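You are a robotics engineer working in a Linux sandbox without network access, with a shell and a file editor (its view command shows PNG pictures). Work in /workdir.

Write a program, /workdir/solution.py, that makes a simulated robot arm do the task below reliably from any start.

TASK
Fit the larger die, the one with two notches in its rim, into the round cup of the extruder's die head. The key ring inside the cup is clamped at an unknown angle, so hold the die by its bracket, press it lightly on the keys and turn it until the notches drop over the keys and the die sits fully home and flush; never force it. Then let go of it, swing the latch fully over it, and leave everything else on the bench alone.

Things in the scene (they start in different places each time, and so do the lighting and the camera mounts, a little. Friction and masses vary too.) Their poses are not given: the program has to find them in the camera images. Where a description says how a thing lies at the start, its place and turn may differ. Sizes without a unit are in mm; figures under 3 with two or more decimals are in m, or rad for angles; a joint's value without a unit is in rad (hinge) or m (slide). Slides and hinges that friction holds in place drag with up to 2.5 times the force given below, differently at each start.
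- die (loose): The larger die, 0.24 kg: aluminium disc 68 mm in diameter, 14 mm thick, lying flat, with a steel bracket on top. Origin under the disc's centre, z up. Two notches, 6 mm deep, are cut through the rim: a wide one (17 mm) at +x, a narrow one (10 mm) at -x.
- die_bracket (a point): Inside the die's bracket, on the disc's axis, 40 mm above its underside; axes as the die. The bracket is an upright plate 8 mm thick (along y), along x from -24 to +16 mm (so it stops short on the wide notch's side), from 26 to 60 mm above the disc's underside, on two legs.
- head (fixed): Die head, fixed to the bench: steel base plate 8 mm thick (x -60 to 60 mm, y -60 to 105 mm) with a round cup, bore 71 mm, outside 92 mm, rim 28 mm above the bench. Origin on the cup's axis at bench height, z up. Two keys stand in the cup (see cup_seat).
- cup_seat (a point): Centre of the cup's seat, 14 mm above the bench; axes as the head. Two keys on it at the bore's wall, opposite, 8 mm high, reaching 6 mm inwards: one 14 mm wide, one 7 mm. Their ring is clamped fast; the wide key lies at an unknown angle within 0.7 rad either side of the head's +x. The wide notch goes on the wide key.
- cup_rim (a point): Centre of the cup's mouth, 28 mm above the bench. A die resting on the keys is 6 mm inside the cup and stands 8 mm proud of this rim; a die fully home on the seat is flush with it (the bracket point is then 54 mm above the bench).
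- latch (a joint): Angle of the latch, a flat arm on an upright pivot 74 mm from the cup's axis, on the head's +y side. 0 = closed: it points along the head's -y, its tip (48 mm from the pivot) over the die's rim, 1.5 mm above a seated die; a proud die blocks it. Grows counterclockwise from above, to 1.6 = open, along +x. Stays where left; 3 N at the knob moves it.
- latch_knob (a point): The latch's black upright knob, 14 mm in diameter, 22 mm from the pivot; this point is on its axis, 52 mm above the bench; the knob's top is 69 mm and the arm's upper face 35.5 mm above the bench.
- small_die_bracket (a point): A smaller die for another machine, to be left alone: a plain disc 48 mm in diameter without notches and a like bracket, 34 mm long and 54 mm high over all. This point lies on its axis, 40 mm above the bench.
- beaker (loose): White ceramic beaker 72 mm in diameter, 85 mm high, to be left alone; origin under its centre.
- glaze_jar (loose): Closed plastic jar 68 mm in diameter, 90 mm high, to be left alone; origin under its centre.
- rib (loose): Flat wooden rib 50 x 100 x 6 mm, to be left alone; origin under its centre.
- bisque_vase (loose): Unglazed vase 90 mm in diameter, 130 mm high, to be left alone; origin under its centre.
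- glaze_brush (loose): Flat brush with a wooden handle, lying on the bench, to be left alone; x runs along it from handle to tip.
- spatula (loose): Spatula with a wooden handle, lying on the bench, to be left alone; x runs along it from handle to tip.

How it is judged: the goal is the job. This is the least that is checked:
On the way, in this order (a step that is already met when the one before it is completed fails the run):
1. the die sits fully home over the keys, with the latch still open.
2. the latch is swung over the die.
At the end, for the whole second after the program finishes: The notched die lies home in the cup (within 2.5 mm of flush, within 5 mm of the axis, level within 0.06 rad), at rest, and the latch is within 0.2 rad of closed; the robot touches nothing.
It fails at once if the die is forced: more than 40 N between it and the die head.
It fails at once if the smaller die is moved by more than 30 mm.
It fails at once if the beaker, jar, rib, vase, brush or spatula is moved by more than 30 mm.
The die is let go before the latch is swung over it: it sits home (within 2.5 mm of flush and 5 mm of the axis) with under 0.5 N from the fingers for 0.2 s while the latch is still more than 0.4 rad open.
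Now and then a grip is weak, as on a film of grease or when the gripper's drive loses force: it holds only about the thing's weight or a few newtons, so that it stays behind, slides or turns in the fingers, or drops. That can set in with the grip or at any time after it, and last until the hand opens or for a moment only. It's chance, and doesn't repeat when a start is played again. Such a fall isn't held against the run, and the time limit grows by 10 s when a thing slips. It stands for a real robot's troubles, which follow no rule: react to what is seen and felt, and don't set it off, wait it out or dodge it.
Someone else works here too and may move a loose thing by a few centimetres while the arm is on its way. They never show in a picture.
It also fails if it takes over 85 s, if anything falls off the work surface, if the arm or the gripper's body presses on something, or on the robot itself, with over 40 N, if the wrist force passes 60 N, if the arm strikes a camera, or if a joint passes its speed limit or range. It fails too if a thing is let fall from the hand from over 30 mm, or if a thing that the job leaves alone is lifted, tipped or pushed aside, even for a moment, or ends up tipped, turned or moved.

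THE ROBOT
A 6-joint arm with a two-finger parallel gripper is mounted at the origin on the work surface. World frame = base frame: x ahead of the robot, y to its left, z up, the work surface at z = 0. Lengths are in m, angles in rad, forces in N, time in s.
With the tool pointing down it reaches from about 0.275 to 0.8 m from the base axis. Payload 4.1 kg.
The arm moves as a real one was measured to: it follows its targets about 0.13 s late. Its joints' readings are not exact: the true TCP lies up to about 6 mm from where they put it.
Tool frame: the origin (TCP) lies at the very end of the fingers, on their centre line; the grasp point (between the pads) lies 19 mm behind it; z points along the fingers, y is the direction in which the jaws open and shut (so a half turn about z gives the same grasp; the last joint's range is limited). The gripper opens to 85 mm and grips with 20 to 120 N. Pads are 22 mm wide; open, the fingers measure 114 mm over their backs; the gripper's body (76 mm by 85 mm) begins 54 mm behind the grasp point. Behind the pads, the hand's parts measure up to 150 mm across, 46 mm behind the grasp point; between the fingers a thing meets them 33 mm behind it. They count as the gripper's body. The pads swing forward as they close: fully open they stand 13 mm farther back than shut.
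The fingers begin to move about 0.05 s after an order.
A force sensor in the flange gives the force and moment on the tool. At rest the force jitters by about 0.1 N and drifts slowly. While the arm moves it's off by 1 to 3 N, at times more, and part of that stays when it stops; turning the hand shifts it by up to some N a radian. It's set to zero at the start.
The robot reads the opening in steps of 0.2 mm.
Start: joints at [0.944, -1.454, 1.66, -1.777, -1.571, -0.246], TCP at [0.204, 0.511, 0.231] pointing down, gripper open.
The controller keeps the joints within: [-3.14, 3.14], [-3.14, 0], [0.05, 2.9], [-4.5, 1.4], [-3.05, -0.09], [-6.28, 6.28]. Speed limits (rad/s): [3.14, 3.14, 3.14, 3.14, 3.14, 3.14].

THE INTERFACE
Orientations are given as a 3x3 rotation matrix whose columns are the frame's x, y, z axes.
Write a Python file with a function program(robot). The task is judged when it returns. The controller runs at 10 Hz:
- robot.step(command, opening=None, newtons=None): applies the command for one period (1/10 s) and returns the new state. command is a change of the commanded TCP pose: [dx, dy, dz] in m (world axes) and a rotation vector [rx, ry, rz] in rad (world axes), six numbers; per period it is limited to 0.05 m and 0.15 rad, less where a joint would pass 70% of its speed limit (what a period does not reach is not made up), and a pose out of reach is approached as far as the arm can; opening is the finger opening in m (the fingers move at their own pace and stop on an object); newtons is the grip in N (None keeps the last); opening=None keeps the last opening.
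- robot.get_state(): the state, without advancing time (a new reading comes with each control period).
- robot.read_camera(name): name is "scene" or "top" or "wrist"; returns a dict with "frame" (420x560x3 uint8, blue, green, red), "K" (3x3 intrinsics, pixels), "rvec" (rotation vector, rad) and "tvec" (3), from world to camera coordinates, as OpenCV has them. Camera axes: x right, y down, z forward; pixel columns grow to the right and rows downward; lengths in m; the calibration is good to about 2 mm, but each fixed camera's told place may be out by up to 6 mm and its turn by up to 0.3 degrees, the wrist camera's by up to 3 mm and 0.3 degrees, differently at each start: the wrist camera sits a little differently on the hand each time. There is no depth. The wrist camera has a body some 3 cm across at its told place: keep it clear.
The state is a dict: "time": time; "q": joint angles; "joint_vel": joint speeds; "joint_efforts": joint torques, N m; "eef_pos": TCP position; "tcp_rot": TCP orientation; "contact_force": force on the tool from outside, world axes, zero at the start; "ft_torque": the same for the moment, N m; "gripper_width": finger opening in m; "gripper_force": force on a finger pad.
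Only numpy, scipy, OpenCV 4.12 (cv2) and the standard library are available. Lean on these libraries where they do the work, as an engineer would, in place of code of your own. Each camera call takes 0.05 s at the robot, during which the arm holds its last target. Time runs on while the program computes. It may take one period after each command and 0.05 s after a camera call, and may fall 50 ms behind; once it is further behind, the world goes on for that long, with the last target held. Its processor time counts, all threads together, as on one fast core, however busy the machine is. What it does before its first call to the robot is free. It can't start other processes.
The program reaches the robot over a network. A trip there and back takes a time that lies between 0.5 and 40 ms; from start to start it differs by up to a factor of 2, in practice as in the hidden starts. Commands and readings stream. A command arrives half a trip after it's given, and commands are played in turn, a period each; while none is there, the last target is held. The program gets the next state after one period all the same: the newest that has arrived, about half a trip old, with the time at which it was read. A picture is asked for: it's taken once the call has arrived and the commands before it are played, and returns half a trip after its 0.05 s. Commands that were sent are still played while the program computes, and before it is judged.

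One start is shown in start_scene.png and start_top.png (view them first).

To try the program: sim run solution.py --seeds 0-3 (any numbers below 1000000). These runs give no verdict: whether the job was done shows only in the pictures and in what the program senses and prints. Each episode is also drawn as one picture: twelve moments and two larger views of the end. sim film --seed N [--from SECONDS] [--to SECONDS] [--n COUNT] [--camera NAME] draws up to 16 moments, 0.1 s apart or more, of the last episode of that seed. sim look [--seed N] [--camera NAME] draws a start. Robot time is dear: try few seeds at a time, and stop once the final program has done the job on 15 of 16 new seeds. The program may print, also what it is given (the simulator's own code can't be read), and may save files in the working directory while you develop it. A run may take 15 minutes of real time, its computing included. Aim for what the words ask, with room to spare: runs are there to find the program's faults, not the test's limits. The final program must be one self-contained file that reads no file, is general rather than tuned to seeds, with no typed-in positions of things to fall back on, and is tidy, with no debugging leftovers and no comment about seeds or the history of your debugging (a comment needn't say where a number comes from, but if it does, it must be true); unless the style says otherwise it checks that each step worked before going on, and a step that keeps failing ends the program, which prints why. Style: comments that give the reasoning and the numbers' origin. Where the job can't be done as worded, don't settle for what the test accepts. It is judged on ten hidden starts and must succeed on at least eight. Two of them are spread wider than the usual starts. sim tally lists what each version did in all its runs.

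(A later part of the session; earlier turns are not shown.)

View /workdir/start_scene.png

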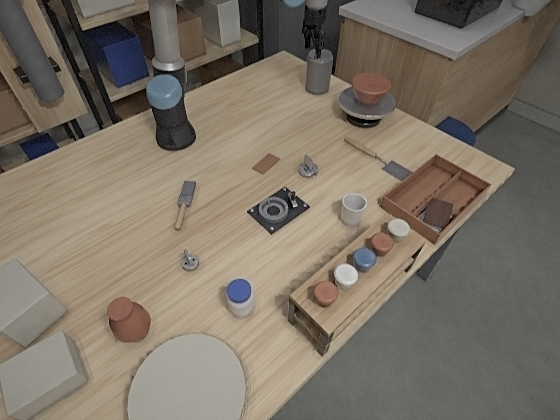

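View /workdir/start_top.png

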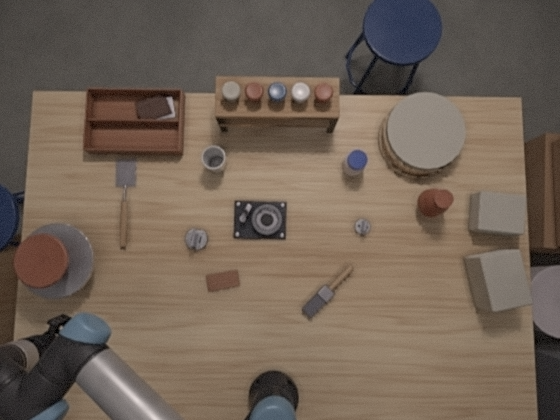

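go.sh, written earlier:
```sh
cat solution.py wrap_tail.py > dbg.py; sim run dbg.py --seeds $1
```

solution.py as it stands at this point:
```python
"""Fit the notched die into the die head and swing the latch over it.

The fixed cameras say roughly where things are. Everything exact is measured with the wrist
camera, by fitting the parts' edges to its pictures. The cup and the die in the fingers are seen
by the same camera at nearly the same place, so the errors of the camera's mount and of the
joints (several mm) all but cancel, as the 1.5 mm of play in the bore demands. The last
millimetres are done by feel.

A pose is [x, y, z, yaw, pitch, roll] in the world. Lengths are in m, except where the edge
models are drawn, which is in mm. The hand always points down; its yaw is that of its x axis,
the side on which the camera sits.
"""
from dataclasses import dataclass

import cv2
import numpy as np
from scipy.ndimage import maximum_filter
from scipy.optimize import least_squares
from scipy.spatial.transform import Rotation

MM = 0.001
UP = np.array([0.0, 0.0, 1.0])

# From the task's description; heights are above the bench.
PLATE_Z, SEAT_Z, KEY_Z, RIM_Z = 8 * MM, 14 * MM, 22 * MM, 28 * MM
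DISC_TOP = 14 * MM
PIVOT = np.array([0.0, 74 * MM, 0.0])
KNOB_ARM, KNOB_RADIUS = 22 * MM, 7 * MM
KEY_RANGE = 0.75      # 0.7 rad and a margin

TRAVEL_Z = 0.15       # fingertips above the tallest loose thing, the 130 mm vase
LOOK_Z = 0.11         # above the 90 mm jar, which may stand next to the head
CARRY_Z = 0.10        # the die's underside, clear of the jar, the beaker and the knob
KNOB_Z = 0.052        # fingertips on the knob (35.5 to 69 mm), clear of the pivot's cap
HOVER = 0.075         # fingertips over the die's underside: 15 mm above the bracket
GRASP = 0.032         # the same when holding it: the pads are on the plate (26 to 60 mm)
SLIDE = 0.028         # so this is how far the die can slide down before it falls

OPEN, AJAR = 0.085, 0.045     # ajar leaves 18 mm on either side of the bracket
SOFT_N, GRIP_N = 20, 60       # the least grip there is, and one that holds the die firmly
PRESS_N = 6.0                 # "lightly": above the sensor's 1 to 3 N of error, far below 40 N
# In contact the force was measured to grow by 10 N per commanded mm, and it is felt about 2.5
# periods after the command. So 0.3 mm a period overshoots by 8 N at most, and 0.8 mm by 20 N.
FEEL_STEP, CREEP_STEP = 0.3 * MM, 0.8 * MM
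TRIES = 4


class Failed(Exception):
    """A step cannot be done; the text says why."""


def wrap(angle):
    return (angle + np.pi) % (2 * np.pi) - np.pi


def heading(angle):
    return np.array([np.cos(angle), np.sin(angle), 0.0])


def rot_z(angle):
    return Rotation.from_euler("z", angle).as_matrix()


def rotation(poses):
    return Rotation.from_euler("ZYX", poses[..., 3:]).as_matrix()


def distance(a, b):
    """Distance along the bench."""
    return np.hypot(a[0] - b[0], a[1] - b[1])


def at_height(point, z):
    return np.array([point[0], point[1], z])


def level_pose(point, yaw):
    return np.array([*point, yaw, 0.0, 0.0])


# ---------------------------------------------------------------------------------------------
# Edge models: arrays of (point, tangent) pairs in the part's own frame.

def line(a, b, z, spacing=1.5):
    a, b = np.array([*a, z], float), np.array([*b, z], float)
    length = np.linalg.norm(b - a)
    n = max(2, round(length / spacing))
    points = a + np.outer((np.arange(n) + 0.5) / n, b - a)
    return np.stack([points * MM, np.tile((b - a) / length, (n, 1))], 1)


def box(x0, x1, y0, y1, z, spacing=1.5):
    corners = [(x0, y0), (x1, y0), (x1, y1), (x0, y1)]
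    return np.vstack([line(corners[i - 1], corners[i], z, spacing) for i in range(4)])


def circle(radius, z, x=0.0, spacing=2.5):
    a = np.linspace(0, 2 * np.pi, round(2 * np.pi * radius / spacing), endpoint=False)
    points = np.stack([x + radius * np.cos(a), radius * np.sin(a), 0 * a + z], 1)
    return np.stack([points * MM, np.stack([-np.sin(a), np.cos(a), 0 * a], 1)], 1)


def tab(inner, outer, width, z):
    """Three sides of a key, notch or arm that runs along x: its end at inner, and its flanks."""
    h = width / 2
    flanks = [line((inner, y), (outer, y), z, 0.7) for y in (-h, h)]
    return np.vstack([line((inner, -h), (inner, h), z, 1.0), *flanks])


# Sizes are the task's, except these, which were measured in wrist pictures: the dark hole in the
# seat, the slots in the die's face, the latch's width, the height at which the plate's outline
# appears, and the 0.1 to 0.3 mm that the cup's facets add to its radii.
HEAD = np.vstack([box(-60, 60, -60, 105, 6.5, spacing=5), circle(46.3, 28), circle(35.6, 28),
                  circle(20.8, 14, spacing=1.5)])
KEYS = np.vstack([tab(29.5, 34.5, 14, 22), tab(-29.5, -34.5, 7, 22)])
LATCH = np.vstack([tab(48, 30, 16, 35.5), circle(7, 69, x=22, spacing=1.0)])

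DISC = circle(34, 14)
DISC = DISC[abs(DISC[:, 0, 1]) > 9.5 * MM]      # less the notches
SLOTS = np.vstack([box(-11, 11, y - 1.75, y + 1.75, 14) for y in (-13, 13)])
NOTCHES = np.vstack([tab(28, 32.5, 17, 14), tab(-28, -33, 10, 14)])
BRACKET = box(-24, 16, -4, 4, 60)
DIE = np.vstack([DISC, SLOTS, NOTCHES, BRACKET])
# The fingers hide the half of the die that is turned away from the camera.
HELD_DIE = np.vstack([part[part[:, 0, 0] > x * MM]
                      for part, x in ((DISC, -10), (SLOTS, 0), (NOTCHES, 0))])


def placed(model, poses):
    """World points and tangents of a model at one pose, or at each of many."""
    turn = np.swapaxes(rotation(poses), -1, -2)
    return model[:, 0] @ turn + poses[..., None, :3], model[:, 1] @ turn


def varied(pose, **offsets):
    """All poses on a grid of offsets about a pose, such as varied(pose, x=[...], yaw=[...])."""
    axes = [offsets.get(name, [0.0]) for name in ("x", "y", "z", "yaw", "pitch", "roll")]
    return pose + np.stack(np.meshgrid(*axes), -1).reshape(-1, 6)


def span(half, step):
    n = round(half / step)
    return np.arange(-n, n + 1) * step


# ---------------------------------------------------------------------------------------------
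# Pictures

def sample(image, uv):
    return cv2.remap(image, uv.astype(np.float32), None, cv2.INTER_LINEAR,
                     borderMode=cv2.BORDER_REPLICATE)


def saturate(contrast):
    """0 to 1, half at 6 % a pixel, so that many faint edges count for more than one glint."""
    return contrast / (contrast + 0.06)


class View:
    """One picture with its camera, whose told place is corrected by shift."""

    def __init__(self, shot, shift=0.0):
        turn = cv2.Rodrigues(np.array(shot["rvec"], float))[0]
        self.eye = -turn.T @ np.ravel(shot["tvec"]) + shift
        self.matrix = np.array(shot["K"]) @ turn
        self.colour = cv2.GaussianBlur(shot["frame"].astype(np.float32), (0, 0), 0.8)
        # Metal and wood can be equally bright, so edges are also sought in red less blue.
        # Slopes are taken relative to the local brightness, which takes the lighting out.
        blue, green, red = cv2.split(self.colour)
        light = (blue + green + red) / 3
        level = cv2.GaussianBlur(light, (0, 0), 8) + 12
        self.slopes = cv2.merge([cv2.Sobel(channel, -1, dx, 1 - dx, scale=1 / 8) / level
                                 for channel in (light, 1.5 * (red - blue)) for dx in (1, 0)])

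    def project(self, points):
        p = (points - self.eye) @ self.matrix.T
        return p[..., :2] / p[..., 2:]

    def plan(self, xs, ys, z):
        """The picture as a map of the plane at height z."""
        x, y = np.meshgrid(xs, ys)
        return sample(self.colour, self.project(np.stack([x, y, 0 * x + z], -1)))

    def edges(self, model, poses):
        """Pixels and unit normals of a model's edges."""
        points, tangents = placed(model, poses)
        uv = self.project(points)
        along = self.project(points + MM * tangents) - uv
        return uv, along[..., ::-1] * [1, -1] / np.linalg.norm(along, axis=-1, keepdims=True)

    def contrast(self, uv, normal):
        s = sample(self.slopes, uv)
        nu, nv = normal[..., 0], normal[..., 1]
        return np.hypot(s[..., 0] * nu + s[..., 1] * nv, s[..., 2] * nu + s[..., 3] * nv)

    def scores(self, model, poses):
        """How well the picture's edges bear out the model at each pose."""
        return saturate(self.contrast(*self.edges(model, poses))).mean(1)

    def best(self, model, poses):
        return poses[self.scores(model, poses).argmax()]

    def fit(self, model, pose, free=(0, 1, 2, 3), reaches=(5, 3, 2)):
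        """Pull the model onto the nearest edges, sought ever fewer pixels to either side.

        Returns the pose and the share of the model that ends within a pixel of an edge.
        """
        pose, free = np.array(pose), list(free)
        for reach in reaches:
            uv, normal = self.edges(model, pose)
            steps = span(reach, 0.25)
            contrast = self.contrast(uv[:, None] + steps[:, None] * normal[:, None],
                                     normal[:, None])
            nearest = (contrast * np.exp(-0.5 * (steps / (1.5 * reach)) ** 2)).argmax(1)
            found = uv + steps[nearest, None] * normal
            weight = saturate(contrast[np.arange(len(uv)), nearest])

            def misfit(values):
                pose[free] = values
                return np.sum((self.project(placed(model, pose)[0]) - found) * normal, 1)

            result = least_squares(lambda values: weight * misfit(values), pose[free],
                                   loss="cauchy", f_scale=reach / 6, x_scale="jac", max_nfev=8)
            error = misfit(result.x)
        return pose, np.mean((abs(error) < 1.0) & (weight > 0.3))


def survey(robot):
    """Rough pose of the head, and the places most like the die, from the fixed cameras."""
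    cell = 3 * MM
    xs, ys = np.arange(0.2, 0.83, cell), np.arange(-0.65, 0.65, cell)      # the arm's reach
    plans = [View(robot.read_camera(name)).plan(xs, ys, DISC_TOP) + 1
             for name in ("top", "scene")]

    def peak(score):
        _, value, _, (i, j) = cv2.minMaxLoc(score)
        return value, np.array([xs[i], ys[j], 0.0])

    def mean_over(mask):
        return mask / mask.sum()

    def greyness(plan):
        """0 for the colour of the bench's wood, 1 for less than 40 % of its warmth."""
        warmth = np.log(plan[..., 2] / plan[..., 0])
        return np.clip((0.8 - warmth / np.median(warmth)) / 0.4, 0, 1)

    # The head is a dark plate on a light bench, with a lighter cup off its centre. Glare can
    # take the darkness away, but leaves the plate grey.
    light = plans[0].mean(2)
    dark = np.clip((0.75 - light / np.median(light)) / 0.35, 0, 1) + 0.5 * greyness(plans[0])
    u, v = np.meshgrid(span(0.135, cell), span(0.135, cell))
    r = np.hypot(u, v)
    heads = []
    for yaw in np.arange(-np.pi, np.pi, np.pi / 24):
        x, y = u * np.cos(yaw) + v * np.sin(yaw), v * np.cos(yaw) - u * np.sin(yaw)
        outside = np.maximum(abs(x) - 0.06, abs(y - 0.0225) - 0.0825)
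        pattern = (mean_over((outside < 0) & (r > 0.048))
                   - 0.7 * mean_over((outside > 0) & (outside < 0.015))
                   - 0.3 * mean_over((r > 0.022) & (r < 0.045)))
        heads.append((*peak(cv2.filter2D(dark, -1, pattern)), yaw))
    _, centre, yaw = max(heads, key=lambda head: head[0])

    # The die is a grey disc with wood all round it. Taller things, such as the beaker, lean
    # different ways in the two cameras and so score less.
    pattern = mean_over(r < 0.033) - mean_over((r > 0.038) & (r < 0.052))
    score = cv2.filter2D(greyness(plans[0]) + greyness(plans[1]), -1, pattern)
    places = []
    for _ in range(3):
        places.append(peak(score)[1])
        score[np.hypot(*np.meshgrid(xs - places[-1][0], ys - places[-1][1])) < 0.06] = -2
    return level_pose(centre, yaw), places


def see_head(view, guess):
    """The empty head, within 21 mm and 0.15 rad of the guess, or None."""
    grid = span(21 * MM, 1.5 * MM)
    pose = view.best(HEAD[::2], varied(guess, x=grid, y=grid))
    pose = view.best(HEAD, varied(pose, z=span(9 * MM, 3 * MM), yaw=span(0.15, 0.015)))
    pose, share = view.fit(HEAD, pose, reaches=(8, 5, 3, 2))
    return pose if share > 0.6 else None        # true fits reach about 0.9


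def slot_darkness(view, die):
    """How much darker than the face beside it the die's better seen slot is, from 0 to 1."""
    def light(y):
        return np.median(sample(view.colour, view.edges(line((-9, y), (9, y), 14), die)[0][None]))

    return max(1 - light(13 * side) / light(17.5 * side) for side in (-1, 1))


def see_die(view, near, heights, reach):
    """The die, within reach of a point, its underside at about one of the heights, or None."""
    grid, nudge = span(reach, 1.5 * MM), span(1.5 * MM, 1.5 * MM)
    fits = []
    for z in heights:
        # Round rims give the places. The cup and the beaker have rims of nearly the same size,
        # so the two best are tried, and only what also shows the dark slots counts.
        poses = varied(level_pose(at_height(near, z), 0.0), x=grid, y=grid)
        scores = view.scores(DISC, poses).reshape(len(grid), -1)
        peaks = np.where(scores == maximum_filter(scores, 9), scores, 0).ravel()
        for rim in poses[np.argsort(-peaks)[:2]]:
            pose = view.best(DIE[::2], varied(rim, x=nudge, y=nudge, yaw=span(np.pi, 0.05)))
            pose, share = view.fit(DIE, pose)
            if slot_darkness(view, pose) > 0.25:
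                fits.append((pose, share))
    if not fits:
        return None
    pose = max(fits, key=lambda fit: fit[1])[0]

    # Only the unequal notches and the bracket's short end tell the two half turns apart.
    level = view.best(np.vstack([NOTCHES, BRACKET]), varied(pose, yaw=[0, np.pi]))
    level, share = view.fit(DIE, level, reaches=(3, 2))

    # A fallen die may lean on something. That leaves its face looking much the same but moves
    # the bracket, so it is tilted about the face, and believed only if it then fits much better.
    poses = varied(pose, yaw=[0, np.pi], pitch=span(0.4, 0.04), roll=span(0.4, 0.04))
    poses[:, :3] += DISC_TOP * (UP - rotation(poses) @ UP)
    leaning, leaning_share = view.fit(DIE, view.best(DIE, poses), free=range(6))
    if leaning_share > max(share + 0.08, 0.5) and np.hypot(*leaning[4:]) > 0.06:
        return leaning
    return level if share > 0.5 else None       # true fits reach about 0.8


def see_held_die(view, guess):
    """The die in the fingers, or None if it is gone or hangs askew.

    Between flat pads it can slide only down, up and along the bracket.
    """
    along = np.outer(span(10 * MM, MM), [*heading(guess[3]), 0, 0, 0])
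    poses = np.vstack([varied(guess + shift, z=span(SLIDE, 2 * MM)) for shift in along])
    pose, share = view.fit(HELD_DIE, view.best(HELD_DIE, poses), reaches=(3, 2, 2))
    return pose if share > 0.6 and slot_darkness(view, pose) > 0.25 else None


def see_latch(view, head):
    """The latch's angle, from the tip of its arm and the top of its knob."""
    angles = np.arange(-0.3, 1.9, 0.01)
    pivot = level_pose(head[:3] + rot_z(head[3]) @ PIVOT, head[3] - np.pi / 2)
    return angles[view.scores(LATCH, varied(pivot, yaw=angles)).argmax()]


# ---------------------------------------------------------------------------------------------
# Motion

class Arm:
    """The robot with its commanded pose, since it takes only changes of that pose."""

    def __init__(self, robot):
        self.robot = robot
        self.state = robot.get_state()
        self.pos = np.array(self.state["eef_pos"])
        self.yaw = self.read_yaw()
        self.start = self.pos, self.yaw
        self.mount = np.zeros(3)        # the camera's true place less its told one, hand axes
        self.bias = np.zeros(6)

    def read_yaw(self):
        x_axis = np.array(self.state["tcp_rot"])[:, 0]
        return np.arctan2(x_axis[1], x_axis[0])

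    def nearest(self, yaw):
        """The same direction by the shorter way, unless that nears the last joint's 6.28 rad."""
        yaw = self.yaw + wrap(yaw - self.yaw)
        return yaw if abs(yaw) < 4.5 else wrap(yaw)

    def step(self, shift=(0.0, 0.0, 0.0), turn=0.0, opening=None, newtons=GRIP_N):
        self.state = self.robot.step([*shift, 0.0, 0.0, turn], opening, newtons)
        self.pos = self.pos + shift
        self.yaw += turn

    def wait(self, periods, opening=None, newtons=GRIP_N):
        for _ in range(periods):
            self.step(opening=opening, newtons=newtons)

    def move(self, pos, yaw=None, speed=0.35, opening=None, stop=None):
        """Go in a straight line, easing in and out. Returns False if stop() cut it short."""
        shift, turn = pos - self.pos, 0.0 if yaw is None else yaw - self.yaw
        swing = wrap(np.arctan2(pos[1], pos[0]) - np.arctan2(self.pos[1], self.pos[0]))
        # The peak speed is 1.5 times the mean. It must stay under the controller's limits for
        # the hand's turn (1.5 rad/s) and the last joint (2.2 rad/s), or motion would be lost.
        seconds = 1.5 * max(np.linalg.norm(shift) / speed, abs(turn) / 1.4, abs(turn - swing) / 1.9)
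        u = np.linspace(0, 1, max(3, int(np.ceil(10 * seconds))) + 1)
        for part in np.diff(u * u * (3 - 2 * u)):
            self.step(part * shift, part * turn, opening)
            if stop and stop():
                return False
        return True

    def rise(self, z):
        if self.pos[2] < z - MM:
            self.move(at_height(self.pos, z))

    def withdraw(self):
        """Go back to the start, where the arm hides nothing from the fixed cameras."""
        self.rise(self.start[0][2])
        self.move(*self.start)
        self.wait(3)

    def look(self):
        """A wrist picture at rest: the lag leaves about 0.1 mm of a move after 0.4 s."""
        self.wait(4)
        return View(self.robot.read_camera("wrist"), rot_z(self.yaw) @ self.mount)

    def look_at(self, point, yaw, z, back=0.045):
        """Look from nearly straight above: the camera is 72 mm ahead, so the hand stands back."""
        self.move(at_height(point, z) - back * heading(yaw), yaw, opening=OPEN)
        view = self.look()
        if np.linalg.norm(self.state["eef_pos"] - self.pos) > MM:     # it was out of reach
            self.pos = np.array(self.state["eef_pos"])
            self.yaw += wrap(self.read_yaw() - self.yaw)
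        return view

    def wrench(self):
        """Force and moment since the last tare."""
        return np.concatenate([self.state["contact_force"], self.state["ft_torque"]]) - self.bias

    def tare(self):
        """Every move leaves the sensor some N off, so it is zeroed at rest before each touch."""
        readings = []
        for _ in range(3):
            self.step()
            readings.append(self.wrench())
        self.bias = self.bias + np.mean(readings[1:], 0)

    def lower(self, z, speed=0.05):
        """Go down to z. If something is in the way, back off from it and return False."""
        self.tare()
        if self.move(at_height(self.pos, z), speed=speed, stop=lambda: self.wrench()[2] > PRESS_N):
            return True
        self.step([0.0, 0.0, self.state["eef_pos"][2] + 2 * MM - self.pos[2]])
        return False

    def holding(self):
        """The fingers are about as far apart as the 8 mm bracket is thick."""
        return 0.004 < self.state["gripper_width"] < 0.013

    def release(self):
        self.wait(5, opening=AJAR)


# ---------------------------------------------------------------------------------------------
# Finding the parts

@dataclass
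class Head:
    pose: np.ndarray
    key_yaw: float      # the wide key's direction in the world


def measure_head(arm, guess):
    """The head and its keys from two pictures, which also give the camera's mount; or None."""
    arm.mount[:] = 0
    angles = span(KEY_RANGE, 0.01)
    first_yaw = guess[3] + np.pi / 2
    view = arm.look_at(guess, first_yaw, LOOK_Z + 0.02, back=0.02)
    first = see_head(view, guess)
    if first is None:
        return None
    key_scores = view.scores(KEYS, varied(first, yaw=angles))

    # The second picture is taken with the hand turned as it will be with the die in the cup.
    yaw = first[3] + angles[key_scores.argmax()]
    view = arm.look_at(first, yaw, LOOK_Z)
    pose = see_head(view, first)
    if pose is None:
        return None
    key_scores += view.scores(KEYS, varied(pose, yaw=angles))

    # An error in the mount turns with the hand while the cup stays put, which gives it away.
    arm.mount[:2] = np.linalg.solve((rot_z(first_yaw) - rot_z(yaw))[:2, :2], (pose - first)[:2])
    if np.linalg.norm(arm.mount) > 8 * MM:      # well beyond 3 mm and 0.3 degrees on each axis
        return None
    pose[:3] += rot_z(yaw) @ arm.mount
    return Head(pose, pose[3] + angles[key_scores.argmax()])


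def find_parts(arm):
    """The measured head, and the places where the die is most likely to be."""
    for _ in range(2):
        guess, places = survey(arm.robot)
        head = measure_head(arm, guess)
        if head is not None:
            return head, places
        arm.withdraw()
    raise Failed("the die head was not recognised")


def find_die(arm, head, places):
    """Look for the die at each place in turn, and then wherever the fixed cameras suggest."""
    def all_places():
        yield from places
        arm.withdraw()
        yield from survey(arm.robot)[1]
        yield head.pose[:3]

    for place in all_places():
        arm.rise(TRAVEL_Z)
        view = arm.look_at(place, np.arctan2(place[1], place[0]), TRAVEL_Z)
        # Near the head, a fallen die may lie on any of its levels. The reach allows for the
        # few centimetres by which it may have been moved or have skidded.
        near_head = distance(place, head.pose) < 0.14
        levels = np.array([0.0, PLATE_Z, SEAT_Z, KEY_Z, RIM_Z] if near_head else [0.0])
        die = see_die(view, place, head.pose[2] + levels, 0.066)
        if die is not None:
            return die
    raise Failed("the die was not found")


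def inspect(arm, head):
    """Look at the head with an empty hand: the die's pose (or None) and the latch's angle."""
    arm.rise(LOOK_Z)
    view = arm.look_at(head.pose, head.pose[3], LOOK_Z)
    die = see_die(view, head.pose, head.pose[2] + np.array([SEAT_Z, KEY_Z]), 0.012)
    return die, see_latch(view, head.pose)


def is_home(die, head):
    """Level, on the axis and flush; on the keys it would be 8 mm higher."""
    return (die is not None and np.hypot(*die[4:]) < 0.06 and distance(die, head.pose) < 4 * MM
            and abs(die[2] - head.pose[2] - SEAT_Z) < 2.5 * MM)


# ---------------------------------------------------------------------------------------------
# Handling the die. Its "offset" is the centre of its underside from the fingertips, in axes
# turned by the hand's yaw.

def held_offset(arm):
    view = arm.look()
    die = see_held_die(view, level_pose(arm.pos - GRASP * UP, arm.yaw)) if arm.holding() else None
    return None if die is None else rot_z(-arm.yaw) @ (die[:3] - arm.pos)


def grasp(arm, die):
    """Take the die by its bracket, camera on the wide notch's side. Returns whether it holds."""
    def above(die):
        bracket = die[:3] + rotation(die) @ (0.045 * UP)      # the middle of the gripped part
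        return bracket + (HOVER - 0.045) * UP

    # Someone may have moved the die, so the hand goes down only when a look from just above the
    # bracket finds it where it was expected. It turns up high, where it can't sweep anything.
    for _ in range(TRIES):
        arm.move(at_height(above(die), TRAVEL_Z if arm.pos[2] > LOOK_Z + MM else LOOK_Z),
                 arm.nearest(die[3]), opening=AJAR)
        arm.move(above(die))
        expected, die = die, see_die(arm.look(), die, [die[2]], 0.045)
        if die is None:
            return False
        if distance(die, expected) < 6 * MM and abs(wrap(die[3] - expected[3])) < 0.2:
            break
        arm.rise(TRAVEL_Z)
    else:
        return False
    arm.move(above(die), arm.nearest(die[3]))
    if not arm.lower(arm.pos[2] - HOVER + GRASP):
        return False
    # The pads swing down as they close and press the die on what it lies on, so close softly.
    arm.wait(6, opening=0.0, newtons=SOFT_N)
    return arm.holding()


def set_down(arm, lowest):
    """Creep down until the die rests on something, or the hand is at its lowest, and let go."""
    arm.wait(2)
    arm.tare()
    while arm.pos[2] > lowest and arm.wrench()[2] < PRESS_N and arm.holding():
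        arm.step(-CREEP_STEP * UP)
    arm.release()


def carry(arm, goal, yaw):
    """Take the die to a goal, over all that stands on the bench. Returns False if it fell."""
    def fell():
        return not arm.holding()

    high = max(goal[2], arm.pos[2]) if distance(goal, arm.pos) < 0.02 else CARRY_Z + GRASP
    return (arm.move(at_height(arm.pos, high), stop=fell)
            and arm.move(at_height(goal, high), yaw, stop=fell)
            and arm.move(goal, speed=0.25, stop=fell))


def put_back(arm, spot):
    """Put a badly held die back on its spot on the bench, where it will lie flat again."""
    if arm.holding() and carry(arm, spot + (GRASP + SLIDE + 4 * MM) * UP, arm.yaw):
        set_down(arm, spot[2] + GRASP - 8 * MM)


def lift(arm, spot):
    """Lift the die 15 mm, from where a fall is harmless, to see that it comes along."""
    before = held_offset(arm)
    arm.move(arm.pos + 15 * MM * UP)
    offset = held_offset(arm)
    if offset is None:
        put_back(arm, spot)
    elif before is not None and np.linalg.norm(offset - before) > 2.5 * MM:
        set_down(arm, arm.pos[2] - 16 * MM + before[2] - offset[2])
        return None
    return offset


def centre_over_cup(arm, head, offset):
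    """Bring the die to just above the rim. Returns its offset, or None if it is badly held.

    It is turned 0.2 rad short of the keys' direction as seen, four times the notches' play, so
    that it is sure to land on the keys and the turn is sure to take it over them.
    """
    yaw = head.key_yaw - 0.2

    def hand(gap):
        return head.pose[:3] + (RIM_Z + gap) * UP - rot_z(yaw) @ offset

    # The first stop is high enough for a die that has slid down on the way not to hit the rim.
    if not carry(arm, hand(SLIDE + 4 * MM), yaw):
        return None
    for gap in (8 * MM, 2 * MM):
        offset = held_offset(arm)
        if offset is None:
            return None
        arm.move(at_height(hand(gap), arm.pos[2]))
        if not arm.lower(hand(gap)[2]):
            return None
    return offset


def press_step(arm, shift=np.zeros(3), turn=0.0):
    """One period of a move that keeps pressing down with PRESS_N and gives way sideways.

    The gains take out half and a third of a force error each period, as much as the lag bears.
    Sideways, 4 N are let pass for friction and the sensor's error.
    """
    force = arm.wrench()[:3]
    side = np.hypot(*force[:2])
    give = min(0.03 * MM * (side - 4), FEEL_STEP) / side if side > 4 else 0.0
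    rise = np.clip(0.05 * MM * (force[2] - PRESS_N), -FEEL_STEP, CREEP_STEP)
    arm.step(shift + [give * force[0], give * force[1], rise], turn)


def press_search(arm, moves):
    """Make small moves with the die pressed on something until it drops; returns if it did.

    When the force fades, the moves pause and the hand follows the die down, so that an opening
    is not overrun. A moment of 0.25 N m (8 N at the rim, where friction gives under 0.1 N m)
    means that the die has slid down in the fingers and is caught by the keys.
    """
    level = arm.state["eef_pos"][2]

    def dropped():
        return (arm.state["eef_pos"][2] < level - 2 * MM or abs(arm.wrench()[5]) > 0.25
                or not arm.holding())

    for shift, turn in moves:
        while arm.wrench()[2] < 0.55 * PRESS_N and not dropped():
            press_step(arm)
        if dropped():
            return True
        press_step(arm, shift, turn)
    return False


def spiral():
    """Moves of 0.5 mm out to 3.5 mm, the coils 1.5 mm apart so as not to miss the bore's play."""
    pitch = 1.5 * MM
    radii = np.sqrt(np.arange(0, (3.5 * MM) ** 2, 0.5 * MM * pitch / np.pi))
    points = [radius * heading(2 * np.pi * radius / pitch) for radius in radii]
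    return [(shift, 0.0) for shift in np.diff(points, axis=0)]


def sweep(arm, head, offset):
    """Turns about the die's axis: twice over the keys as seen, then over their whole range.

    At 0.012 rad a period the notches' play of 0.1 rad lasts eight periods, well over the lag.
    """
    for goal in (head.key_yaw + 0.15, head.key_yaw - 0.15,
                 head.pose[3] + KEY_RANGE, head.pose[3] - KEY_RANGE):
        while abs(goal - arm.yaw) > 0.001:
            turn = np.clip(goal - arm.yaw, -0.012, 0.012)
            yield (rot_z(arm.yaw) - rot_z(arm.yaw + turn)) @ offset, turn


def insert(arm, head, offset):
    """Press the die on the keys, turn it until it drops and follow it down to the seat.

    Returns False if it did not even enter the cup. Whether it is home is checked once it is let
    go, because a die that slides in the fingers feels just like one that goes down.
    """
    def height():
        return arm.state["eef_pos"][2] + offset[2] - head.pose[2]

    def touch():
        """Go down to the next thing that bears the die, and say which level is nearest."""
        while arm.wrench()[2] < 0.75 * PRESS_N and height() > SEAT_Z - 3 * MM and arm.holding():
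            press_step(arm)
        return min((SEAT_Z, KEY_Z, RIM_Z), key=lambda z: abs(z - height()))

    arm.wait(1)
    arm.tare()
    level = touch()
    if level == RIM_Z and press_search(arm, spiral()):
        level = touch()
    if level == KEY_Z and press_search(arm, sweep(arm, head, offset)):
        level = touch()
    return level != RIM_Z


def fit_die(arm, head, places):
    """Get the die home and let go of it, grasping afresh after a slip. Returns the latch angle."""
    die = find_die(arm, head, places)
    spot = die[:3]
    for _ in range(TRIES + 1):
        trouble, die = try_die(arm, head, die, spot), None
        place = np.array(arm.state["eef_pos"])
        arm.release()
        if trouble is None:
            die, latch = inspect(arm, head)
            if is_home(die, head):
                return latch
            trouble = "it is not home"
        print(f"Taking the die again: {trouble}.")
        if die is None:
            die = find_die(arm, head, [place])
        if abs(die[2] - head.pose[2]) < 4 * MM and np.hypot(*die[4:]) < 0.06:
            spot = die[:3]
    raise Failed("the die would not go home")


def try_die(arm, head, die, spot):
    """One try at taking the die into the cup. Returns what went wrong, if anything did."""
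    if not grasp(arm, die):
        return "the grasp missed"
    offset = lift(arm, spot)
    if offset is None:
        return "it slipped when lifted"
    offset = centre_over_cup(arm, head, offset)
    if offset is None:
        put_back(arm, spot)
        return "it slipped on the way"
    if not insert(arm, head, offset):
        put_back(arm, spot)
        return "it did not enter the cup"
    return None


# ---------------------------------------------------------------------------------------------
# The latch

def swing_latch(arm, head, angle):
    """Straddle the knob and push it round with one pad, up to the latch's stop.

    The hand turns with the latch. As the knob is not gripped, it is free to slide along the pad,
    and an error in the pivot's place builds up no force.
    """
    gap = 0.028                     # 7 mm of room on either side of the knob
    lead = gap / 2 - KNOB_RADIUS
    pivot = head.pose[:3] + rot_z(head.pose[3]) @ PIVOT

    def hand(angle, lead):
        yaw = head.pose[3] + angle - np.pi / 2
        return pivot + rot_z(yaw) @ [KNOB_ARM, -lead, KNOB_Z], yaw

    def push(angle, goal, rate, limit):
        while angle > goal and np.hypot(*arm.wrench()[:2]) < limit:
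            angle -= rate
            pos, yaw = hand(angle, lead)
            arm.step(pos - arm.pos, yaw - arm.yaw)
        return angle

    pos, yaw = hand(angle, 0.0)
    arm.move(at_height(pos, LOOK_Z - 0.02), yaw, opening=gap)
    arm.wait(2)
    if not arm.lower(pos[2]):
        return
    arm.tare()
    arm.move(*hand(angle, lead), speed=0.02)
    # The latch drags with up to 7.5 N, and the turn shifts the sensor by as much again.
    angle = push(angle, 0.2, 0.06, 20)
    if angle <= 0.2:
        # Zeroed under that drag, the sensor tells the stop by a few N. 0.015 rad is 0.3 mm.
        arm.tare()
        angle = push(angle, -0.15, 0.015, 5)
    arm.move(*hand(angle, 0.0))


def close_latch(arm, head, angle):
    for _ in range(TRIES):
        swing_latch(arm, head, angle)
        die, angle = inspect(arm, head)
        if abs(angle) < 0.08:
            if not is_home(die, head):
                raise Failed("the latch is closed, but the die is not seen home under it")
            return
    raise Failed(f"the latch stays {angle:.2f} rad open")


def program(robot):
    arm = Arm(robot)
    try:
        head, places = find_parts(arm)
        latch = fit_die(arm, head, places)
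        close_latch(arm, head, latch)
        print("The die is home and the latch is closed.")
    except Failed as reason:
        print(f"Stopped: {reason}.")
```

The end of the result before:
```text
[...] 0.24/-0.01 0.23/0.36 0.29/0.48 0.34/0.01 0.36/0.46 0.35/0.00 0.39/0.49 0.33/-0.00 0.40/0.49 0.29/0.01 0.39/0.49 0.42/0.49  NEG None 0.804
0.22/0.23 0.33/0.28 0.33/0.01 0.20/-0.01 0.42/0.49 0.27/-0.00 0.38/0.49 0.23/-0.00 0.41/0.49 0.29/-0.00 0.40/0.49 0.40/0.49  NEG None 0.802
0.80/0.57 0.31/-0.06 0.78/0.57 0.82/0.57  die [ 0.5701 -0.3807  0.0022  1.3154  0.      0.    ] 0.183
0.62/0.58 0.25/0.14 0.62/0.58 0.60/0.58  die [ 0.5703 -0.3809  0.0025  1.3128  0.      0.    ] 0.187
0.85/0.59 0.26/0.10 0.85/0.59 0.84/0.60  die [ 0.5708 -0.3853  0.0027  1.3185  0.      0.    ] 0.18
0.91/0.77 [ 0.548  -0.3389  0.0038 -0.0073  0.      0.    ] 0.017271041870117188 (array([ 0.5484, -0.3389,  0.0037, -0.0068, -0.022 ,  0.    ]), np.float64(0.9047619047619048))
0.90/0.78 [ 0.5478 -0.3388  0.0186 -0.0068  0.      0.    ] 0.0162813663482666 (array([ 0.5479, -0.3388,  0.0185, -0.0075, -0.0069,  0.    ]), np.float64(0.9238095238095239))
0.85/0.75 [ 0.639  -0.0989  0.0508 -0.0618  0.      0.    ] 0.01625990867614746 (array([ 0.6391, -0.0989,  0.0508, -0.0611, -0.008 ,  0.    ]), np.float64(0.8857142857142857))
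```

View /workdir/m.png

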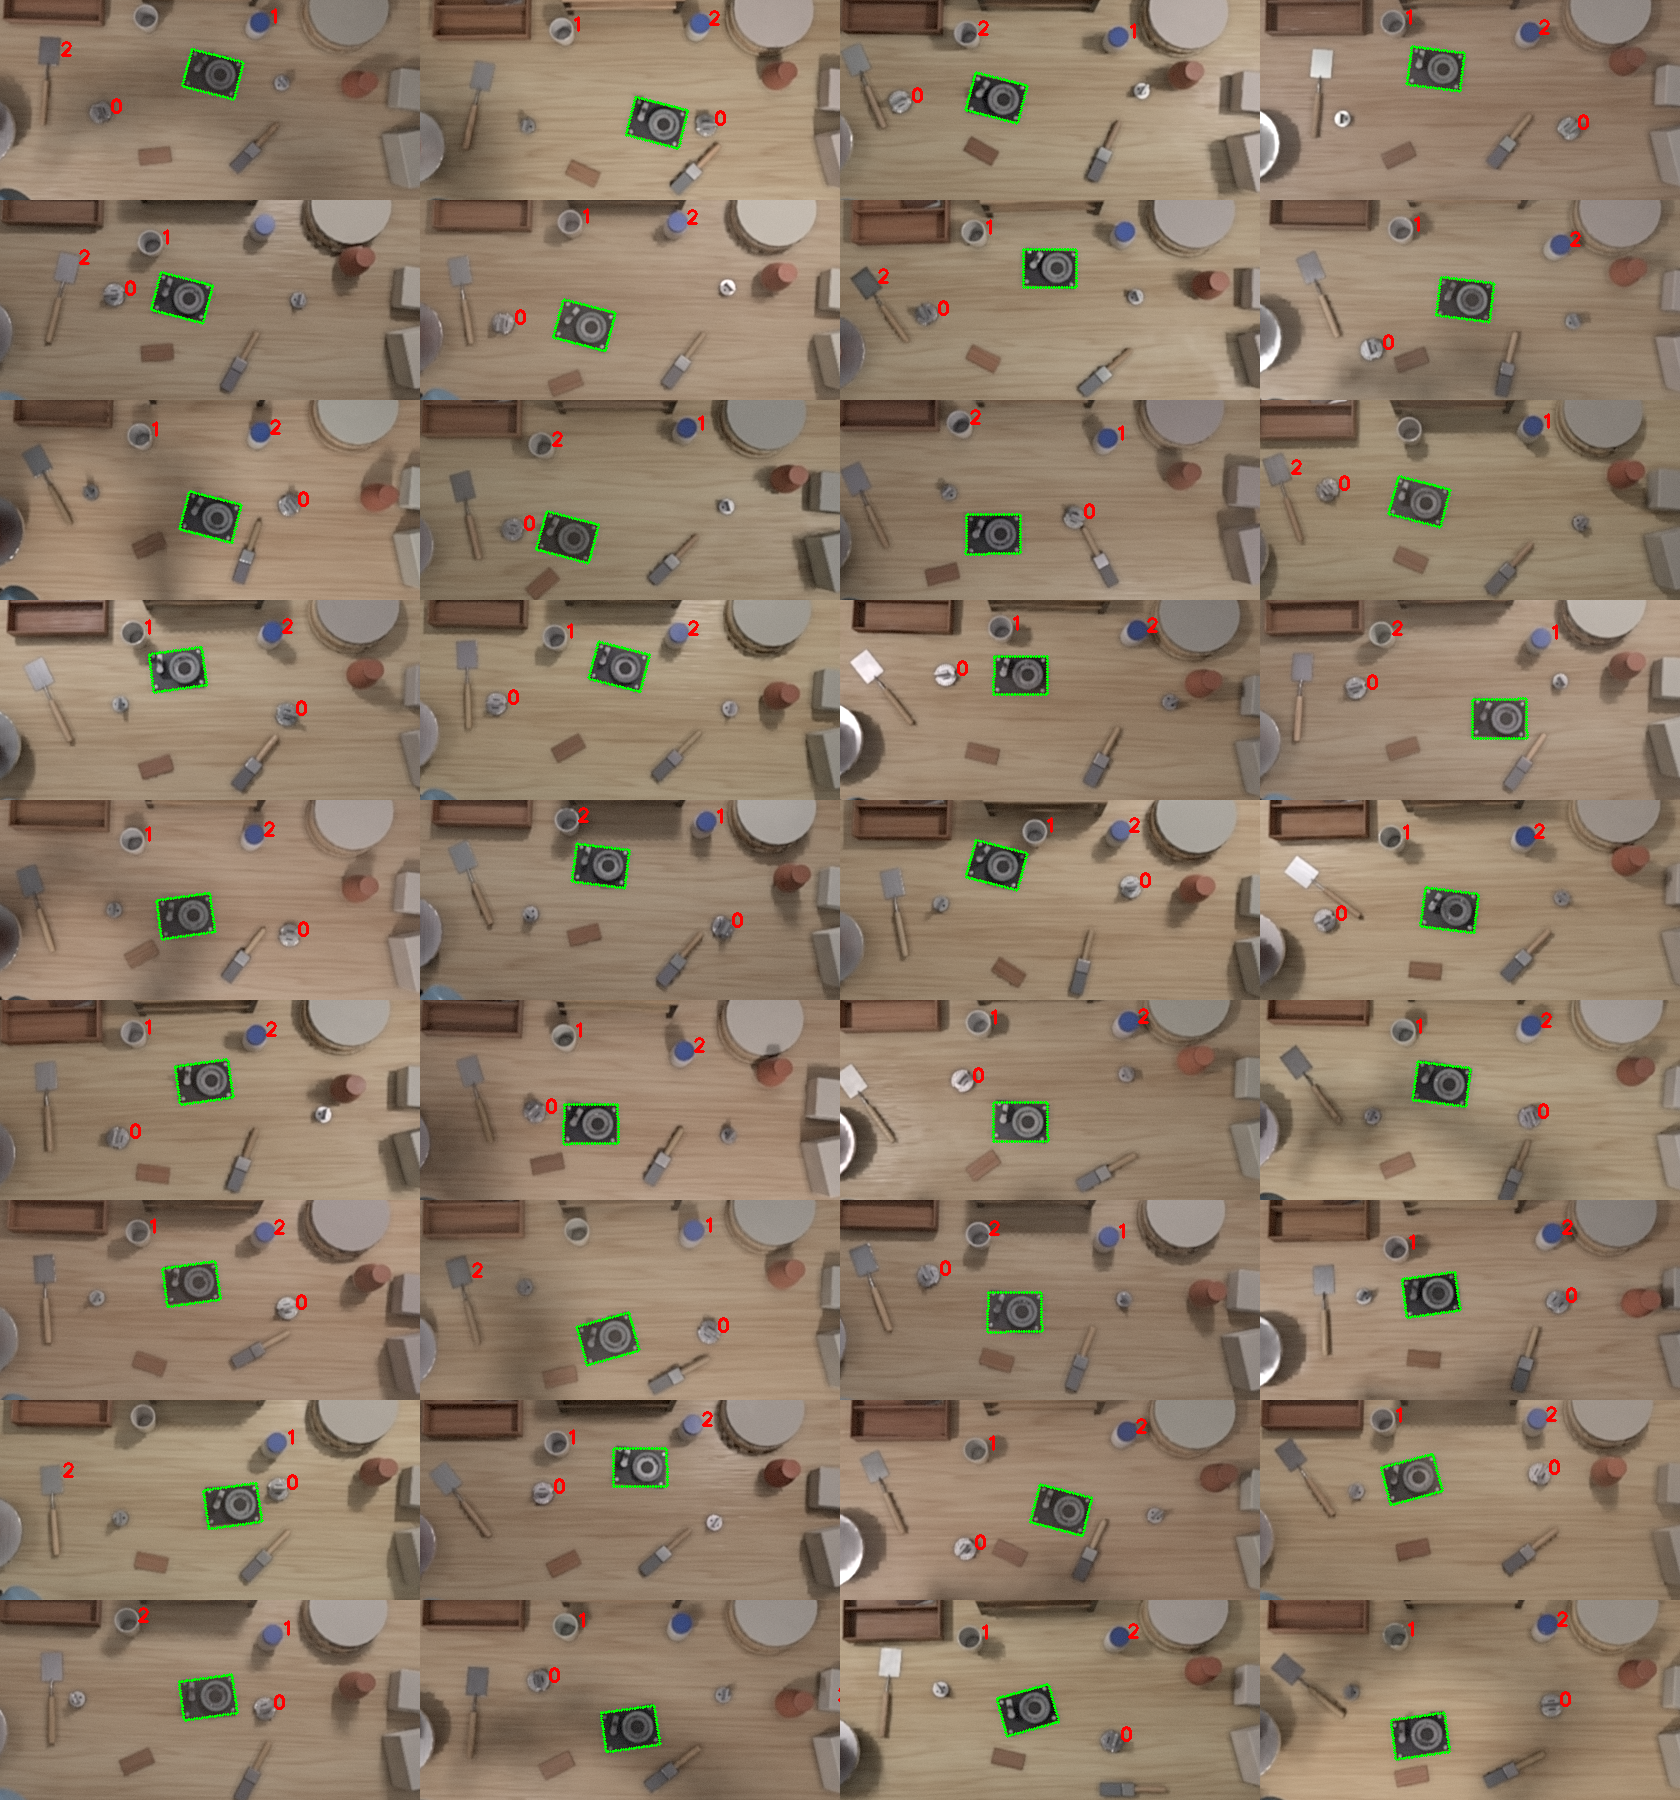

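```bash
cd /workdir; python3 - <<'E'
s=open('solution.py').read()
i=s.index('def slot_darkness');j=s.index('def see_die')
s=s[:i]+'''def slot_darkness(view, die):
    """How much darker the better seen slot is than the face beside and beyond it, 0 to 1."""
    def light(x0, x1, y):
        uv = view.edges(line((x0, y), (x1, y), 14), die)[0]
        return np.median(sample(view.colour, uv[None]))

    return max(1 - light(0, 9, 13 * side) / min(light(0, 9, 17.5 * side), light(13, 15, 13 * side))
               for side in (-1, 1))


'''+s[j:]
open('solution.py','w').write(s)
E
python3 t.py; for s in 11 20 31 2 4; do bash go.sh $s; done
```

```text
0.28/0.03 0.27/0.54 0.27/-0.01 0.38/0.22 0.38/0.44 0.26/-0.02 0.44/0.51 0.35/-0.03 0.43/0.55 0.33/-0.00 0.41/0.55 0.45/0.55  NEG None 0.834
0.35/-0.00 0.35/-0.00 0.31/0.47 0.35/0.01 0.38/0.14 0.32/-0.02 0.41/0.55 0.28/0.00 0.40/0.55 0.28/-0.00 0.41/0.55 0.46/0.04  NEG None 0.773
0.84/0.81 0.33/0.00 0.83/0.81 0.87/0.81  die [ 0.5456 -0.3389  0.0015 -0.0155  0.      0.    ] 0.199
0.82/0.79 0.29/-0.22 0.82/0.79 0.83/0.79  die [ 0.5457 -0.3395  0.002  -0.0127  0.      0.    ] 0.204
0.73/0.68 0.31/0.02 0.74/0.68 0.75/0.68  die [ 0.5493 -0.3413  0.0015 -0.029   0.      0.    ] 0.187
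0.35/-0.05 0.36/0.18 0.41/0.43 0.39/-0.04 0.45/0.52 0.36/0.00 0.48/0.49 0.37/-0.04 0.47/0.53 0.34/0.00 0.48/0.53 0.48/0.53  NEG None 0.748
0.28/0.33 0.35/-0.02 0.38/0.04 0.34/0.03 0.34/0.08 0.35/-0.00 0.47/0.56 0.36/-0.03 0.31/0.31 0.46/0.54 0.48/0.56 0.49/0.51  NEG None 0.755
0.82/0.76 0.33/0.23 0.82/0.76 0.89/0.76  die [ 0.5397 -0.4022  0.0007  0.369   0.      0.    ] 0.186
0.82/0.77 0.24/0.10 0.82/0.77 0.85/0.77  die [ 0.5398 -0.4023  0.0014  0.3707  0.      0.    ] 0.192
0.73/0.72 0.31/0.02 0.72/0.72 0.75/0.72  die [ 0.544  -0.4046  0.0009  0.3783  0.      0.    ] 0.195
0.24/-0.01 0.23/0.25 0.29/0.48 0.34/-0.01 0.36/0.45 0.35/-0.02 0.39/0.49 0.33/-0.02 0.40/0.48 0.29/0.01 0.39/0.48 0.42/0.49  NEG None 0.765
0.22/0.33 0.33/0.47 0.33/-0.00 0.20/-0.01 0.42/0.49 0.27/-0.01 0.38/0.49 0.23/0.00 0.41/0.49 0.29/0.00 0.40/0.49 0.40/0.50  NEG None 0.762
0.80/0.56 0.31/-0.12 0.78/0.56 0.82/0.56  die [ 0.5701 -0.3807  0.0022  1.3154  0.      0.    ] 0.184
0.62/0.60 0.25/0.08 0.62/0.60 0.60/0.60  die [ 0.5703 -0.3809  0.0025  1.3128  0.      0.    ] 0.192
0.85/0.60 0.26/0.02 0.85/0.59 0.84/0.60  die [ 0.5708 -0.3853  0.0027  1.3185  0.      0.    ] 0.19
0.91/0.86 [ 0.548  -0.3389  0.0038 -0.0073  0.      0.    ] 0.01707768440246582 (array([ 0.5484, -0.3389,  0.0037, -0.0068, -0.022 ,  0.    ]), np.float64(0.9047619047619048))
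0.90/0.84 [ 0.5478 -0.3388  0.0186 -0.0068  0.      0.    ] 0.01669788360595703 (array([ 0.5479, -0.3388,  0.0185, -0.0075, -0.0069,  0.    ]), np.float64(0.9238095238095239))
0.85/0.85 [ 0.639  -0.0989  0.0508 -0.0618  0.      0.    ] 0.017101049423217773 (array([ 0.6391, -0.0989,  0.0508, -0.0611, -0.008 ,  0.    ]), np.float64(0.8857142857142857))
seed 11: ran (43.58 s, 1.78 s of it while the program computed)
  peaks (forces smoothed over 0.04 s; joint_speed as a share of its limit): {'wrist_N': 13.7, 'joint_speed': 0.47}
  printed:
      0.0 survey (array([ 0.458 , -0.122 ,  0.    , -0.2618,  0.    ,  0.    ]), array([ 0.452, -0.254,  0.   ]))   
      3.9 see_head [ 0.4622 -0.123   0.0002 -0.2922  0.      0.    ] [0.92]  
      6.7 see_head [ 0.4581 -0.1185 -0.0003 -0.2935  0.      0.    ] [0.86]  
      6.7 measure_head Head(pose=array([ 0.4614, -0.1196, -0.0003, -0.2935,  0.    ,  0.    ]), key_yaw=np.float64(-0.7834604863652128))   [0.0031 0.0016 0.    ]
      8.2 see_die [ 0.4588 -0.2501 -0.0013  1.5674  0.      0.    ] [0.87, 0.84] [0.72] 
     12.3 see_die [ 0.4588 -0.2506  0.0005  1.5692  0.      0.    ] [0.88, 0.88] [0.66] 
     15.0 grasp True   
     15.4 see_held_die [ 0.4583 -0.2509  0.001   1.5738  0.      0.    ] [0.9] [0.72] 
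     15.4 held_offset [-0.0003  0.0005 -0.0315]   
     16.1 see_held_die [ 0.458  -0.2509  0.0153  1.5807  0.      0.    ] [0.91] [0.75] 
     16.1 held_offset [-0.0003  0.0008 -0.0322]   
     20.1 see_held_die [ 0.4612 -0.1197  0.0609 -0.9942  0.      0.    ] [0.86] [0.68] 
     20.1 held_offset [-0.0003  0.0005 -0.031 ]   
     22.0 see_held_die [ 0.4614 -0.1196  0.0355 -0.9953  0.      0.    ] [0.79] [0.7] 
     22.0 held_offset [-0.0003  0.0006 -0.0313]   
     27.8 press_search True   
     30.0 insert True   
     31.8 see_die [ 0.4609 -0.1202  0.0134 -0.7923  0.      0.    ] [0.69, 0.81] [0.72] 
     31.8 see_latch 1.4700000000000015   
     39.5 swing_latch None   
     42.0 see_die [ 0.4609 -0.1202  0.0131 -0.7914  0.      0.    ] [0.69, 0.8] [0.75] 
     42.0 see_latch 0.010000000000000286   
    The die is home and the latch is closed.
    data/run_1799220649960104873.pkl
seed 11 drawn, picture: /workdir/pics/film_7_11.png
1 run
seed 20: ran (39.45 s, 1.05 s of it while the program computed)
  peaks (forces smoothed over 0.04 s; joint_speed as a share of its limit): {'wrist_N': 21.7, 'joint_speed': 0.55}; upsets: ['die was moved 26 mm at 2.4 s']
  printed:
      0.0 survey (array([ 0.416,  0.1  ,  0.   , -0.   ,  0.   ,  0.   ]), array([ 0.47 , -0.128,  0.   ]))   
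      3.0 see_head [0.4161 0.1059 0.0018 0.006  0.     0.    ] [0.93]  
      5.4 see_head [0.4151 0.1065 0.0013 0.0057 0.     0.    ] [0.96]  
      5.4 measure_head Head(pose=array([0.4159, 0.1066, 0.0013, 0.0057, 0.    , 0.    ]), key_yaw=np.float64(-0.11431623557231481))   [0.0007 0.0002 0.    ]
      7.3 see_die [ 0.446  -0.104  -0.      1.2013  0.      0.    ] [0.77, 0.83] [0.62] 
      9.9 see_die [ 0.4461 -0.1056  0.      1.2     0.      0.    ] [0.79, 0.76] [0.56] 
     12.7 grasp True   
     13.1 see_held_die [ 0.4461 -0.1056  0.0011  1.2012  0.      0.    ] [0.76] [0.66] 
     13.1 held_offset [ 0.0001  0.     -0.031 ]   
     13.8 see_held_die [ 0.446  -0.1054  0.0177  1.2096  0.      0.    ] [0.83] [0.65] 
     13.8 held_offset [ 0.0002  0.0002 -0.0294]   
     16.7 see_held_die [ 0.4161  0.1064  0.0612 -0.3249  0.      0.    ] [0.9] [0.63] 
     16.7 held_offset [ 0.0005  0.     -0.0295]   
     18.6 see_held_die [ 0.4158  0.1066  0.037  -0.325   0.      0.    ] [0.88] [0.62] 
     18.6 held_offset [ 0.0004  0.     -0.0298]   
     24.5 press_search True   
     26.6 insert True   
     28.1 see_die [ 0.416   0.1065  0.015  -0.1641  0.      0.    ] [0.83, 0.84] [0.66] 
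     28.1 see_latch 1.1300000000000012   
     35.4 swing_latch None   
     37.9 see_die [ 0.4159  0.1065  0.0149 -0.1631  0.      0.    ] [0.81, 0.82] [0.65] 
     37.9 see_latch 0.020000000000000295   
    The die is home and the latch is closed.
    data/run_1799220685655489025.pkl
seed 20 drawn, picture: /workdir/pics/film_8_20.png
1 run
seed 31: ran (53.18 s, 1.56 s of it while the program computed)
  peaks (forces smoothed over 0.04 s; joint_speed as a share of its limit): {'wrist_N': 20.44, 'joint_speed': 0.52}; upsets: ['die was moved 18 mm at 1.8 s']
  printed:
      0.0 survey (array([ 0.479,  0.052,  0.   , -0.   ,  0.   ,  0.   ]), array([0.506, 0.247, 0.   ]))   
      3.3 see_head [ 0.4723  0.0535  0.0016 -0.028   0.      0.    ] [0.94]  
      5.3 see_head [ 0.4709  0.0497  0.0011 -0.0322  0.      0.    ] [0.88]  
      5.3 measure_head Head(pose=array([ 0.4692,  0.0525,  0.0011, -0.0322,  0.    ,  0.    ]), key_yaw=np.float64(0.21781473077812433))   [-0.001   0.0031  0.    ]
      7.0 see_die [0.5032 0.2669 0.0004 2.3732 0.     0.    ] [0.84, 0.91] [0.78] 
     10.2 see_die [0.5036 0.2662 0.0016 2.3785 0.     0.    ] [0.82, 0.86] [0.67] 
     13.0 grasp True   
     13.4 see_held_die [0.5035 0.2653 0.002  2.3767 0.     0.    ] [0.82] [0.71] 
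     13.4 held_offset [-0.0005  0.0008 -0.0315]   
     14.2 see_held_die [0.5033 0.2654 0.002  2.3718 0.     0.    ] [0.9] [0.66] 
     14.2 held_offset [-0.0004  0.0008 -0.0465]   
     15.4 set_down None   
    Taking the die again: it slipped when lifted.
     18.9 see_die [0.5025 0.266  0.0006 2.3746 0.     0.    ] [0.79, 0.91] [0.78] 
     22.2 see_die [0.5031 0.2656 0.0016 2.3739 0.     0.    ] [0.86, 0.88] [0.67] 
     24.9 grasp True   
     25.3 see_held_die [0.5028 0.2648 0.0018 2.3711 0.     0.    ] [0.78] [0.72] 
     25.3 held_offset [-0.0004  0.0008 -0.0318]   
     26.1 see_held_die [0.5026 0.2646 0.0163 2.3725 0.     0.    ] [0.83] [0.71] 
     26.1 held_offset [-0.0004  0.0011 -0.0322]   
     29.9 see_held_die [0.4686 0.0522 0.0611 0.0101 0.     0.    ] [0.85] [0.71] 
     29.9 held_offset [-0.001   0.0008 -0.0322]   
     31.7 see_held_die [0.4693 0.0525 0.0373 0.0104 0.     0.    ] [0.82] [0.7] 
     31.7 held_offset [-0.0008  0.0008 -0.032 ]   
     38.2 press_search True   
     40.3 insert True   
     41.8 see_die [0.4697 0.0519 0.014  0.2049 0.     0.    ] [0.85, 0.82] [0.69] 
     41.8 see_latch 1.1100000000000012   
     49.1 swing_latch None   
     51.6 see_die [0.4697 0.0519 0.014  0.2043 0.     0.    ] [0.8, 0.78] [0.7] 
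     51.6 see_latch -0.01999999999999974   
    The die is home and the latch is closed.
    data/run_1799220741395941913.pkl
seed 31 drawn, picture: /workdir/pics/film_9_31.png
1 run
seed 2: ran (39.98 s, 1.1 s of it while the program computed)
  peaks (forces smoothed over 0.04 s; joint_speed as a share of its limit): {'wrist_N': 22.04, 'joint_speed': 0.47}; upsets: ['die was moved 19 mm at 7.3 s']
  printed:
      0.0 survey (array([ 0.452 , -0.128 ,  0.    , -0.2618,  0.    ,  0.    ]), array([ 0.53 , -0.389,  0.   ]))   
      3.9 see_head [ 0.4441 -0.1284  0.0005 -0.2552  0.      0.    ] [0.92]  
      6.0 see_head [ 0.4411 -0.1263  0.0001 -0.2559  0.      0.    ] [0.93]  
      6.0 measure_head Head(pose=array([ 0.4438, -0.1255,  0.0001, -0.2559,  0.    ,  0.    ]), key_yaw=np.float64(-0.1158546912557899))   [0.0027 0.001  0.    ]
      8.0 see_die [ 0.5423 -0.4012  0.0011  0.3779  0.      0.    ] [0.76, 0.79] [0.76] 
     10.2 see_die [ 0.5419 -0.4013  0.0014  0.379   0.      0.    ] [0.82, 0.84] [0.26] 
     12.9 grasp True   
     13.3 see_held_die [ 0.5417 -0.4009  0.002   0.3752  0.      0.    ] [0.8] [0.82] 
     13.3 held_offset [-0.0001  0.0005 -0.0314]   
     14.1 see_held_die [ 0.5413 -0.4008  0.0163  0.3775  0.      0.    ] [0.75] [0.82] 
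     14.1 held_offset [-0.0004  0.0007 -0.0321]   
     16.6 see_held_die [ 0.4444 -0.1258  0.0618 -0.3194  0.      0.    ] [0.9] [0.75] 
     16.6 held_offset [ 0.0003  0.0006 -0.0304]   
     18.4 see_held_die [ 0.4437 -0.1255  0.0356 -0.3193  0.      0.    ] [0.87] [0.75] 
     18.4 held_offset [ 0.0002  0.0006 -0.0309]   
     24.7 press_search True   
     26.8 insert True   
     28.3 see_die [ 0.4441 -0.1261  0.0135 -0.14    0.      0.    ] [0.8, 0.82] [0.77] 
     28.3 see_latch 1.4000000000000015   
     35.9 swing_latch None   
     38.4 see_die [ 0.4441 -0.1261  0.0133 -0.1404  0.      0.    ] [0.8, 0.79] [0.75] 
     38.4 see_latch 0.010000000000000286   
    The die is home and the latch is closed.
    data/run_1799220778160431439.pkl
seed 2 drawn, picture: /workdir/pics/film_10_2.png
1 run
seed 4: ran (40.67 s, 1.12 s of it while the program computed)
  peaks (forces smoothed over 0.04 s; joint_speed as a share of its limit): {'wrist_N': 15.75, 'joint_speed': 0.44}
  printed:
      0.0 survey (array([ 0.503 ,  0.106 ,  0.    , -0.2618,  0.    ,  0.    ]), array([ 0.53 , -0.377,  0.   ]))   
      3.1 see_head [ 0.5058  0.1079 -0.001  -0.2565  0.      0.    ] [0.94]  
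      5.2 see_head [ 0.5056  0.108  -0.0015 -0.2584  0.      0.    ] [0.94]  
      5.2 measure_head Head(pose=array([ 0.5057,  0.1081, -0.0015, -0.2584,  0.    ,  0.    ]), key_yaw=np.float64(-0.10842006434322096))   [0.0002 0.0001 0.    ]
      8.0 see_die [ 0.5367 -0.3774 -0.002  -2.0542  0.      0.    ] [0.73, 0.83] [0.69] 
     10.7 see_die [ 0.5379 -0.3771 -0.001  -2.0539  0.      0.    ] [0.9, 0.89] [0.65] 
     13.5 grasp True   
     13.9 see_held_die [ 0.5379 -0.3773  0.0006 -2.057   0.      0.    ] [0.78] [0.62] 
     13.9 held_offset [ 0.0001  0.0001 -0.0304]   
     14.6 see_held_die [ 0.5379 -0.377   0.0154 -2.0629  0.      0.    ] [0.84] [0.64] 
     14.6 held_offset [-0.0001 -0.     -0.0306]   
     17.9 see_held_die [ 0.5057  0.1083  0.0584 -0.3157  0.      0.    ] [0.8] [0.64] 
     17.9 held_offset [-0.0002  0.0002 -0.0307]   
     19.8 see_held_die [ 0.5058  0.1081  0.0345 -0.3165  0.      0.    ] [0.76] [0.64] 
     19.8 held_offset [-0.0001  0.0002 -0.0307]   
     25.9 press_search True   
     27.9 insert True   
     29.4 see_die [ 0.5059  0.108   0.0122 -0.154   0.      0.    ] [0.81, 0.83] [0.66] 
     29.4 see_latch 1.2500000000000013   
     36.6 swing_latch None   
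     39.1 see_die [ 0.5059  0.1079  0.0121 -0.152   0.      0.    ] [0.78, 0.79] [0.67] 
     39.1 see_latch -0.01999999999999974   
    The die is home and the latch is closed.
    data/run_1799220817647989973.pkl
seed 4 drawn, picture: /workdir/pics/film_11_4.png
1 run
```

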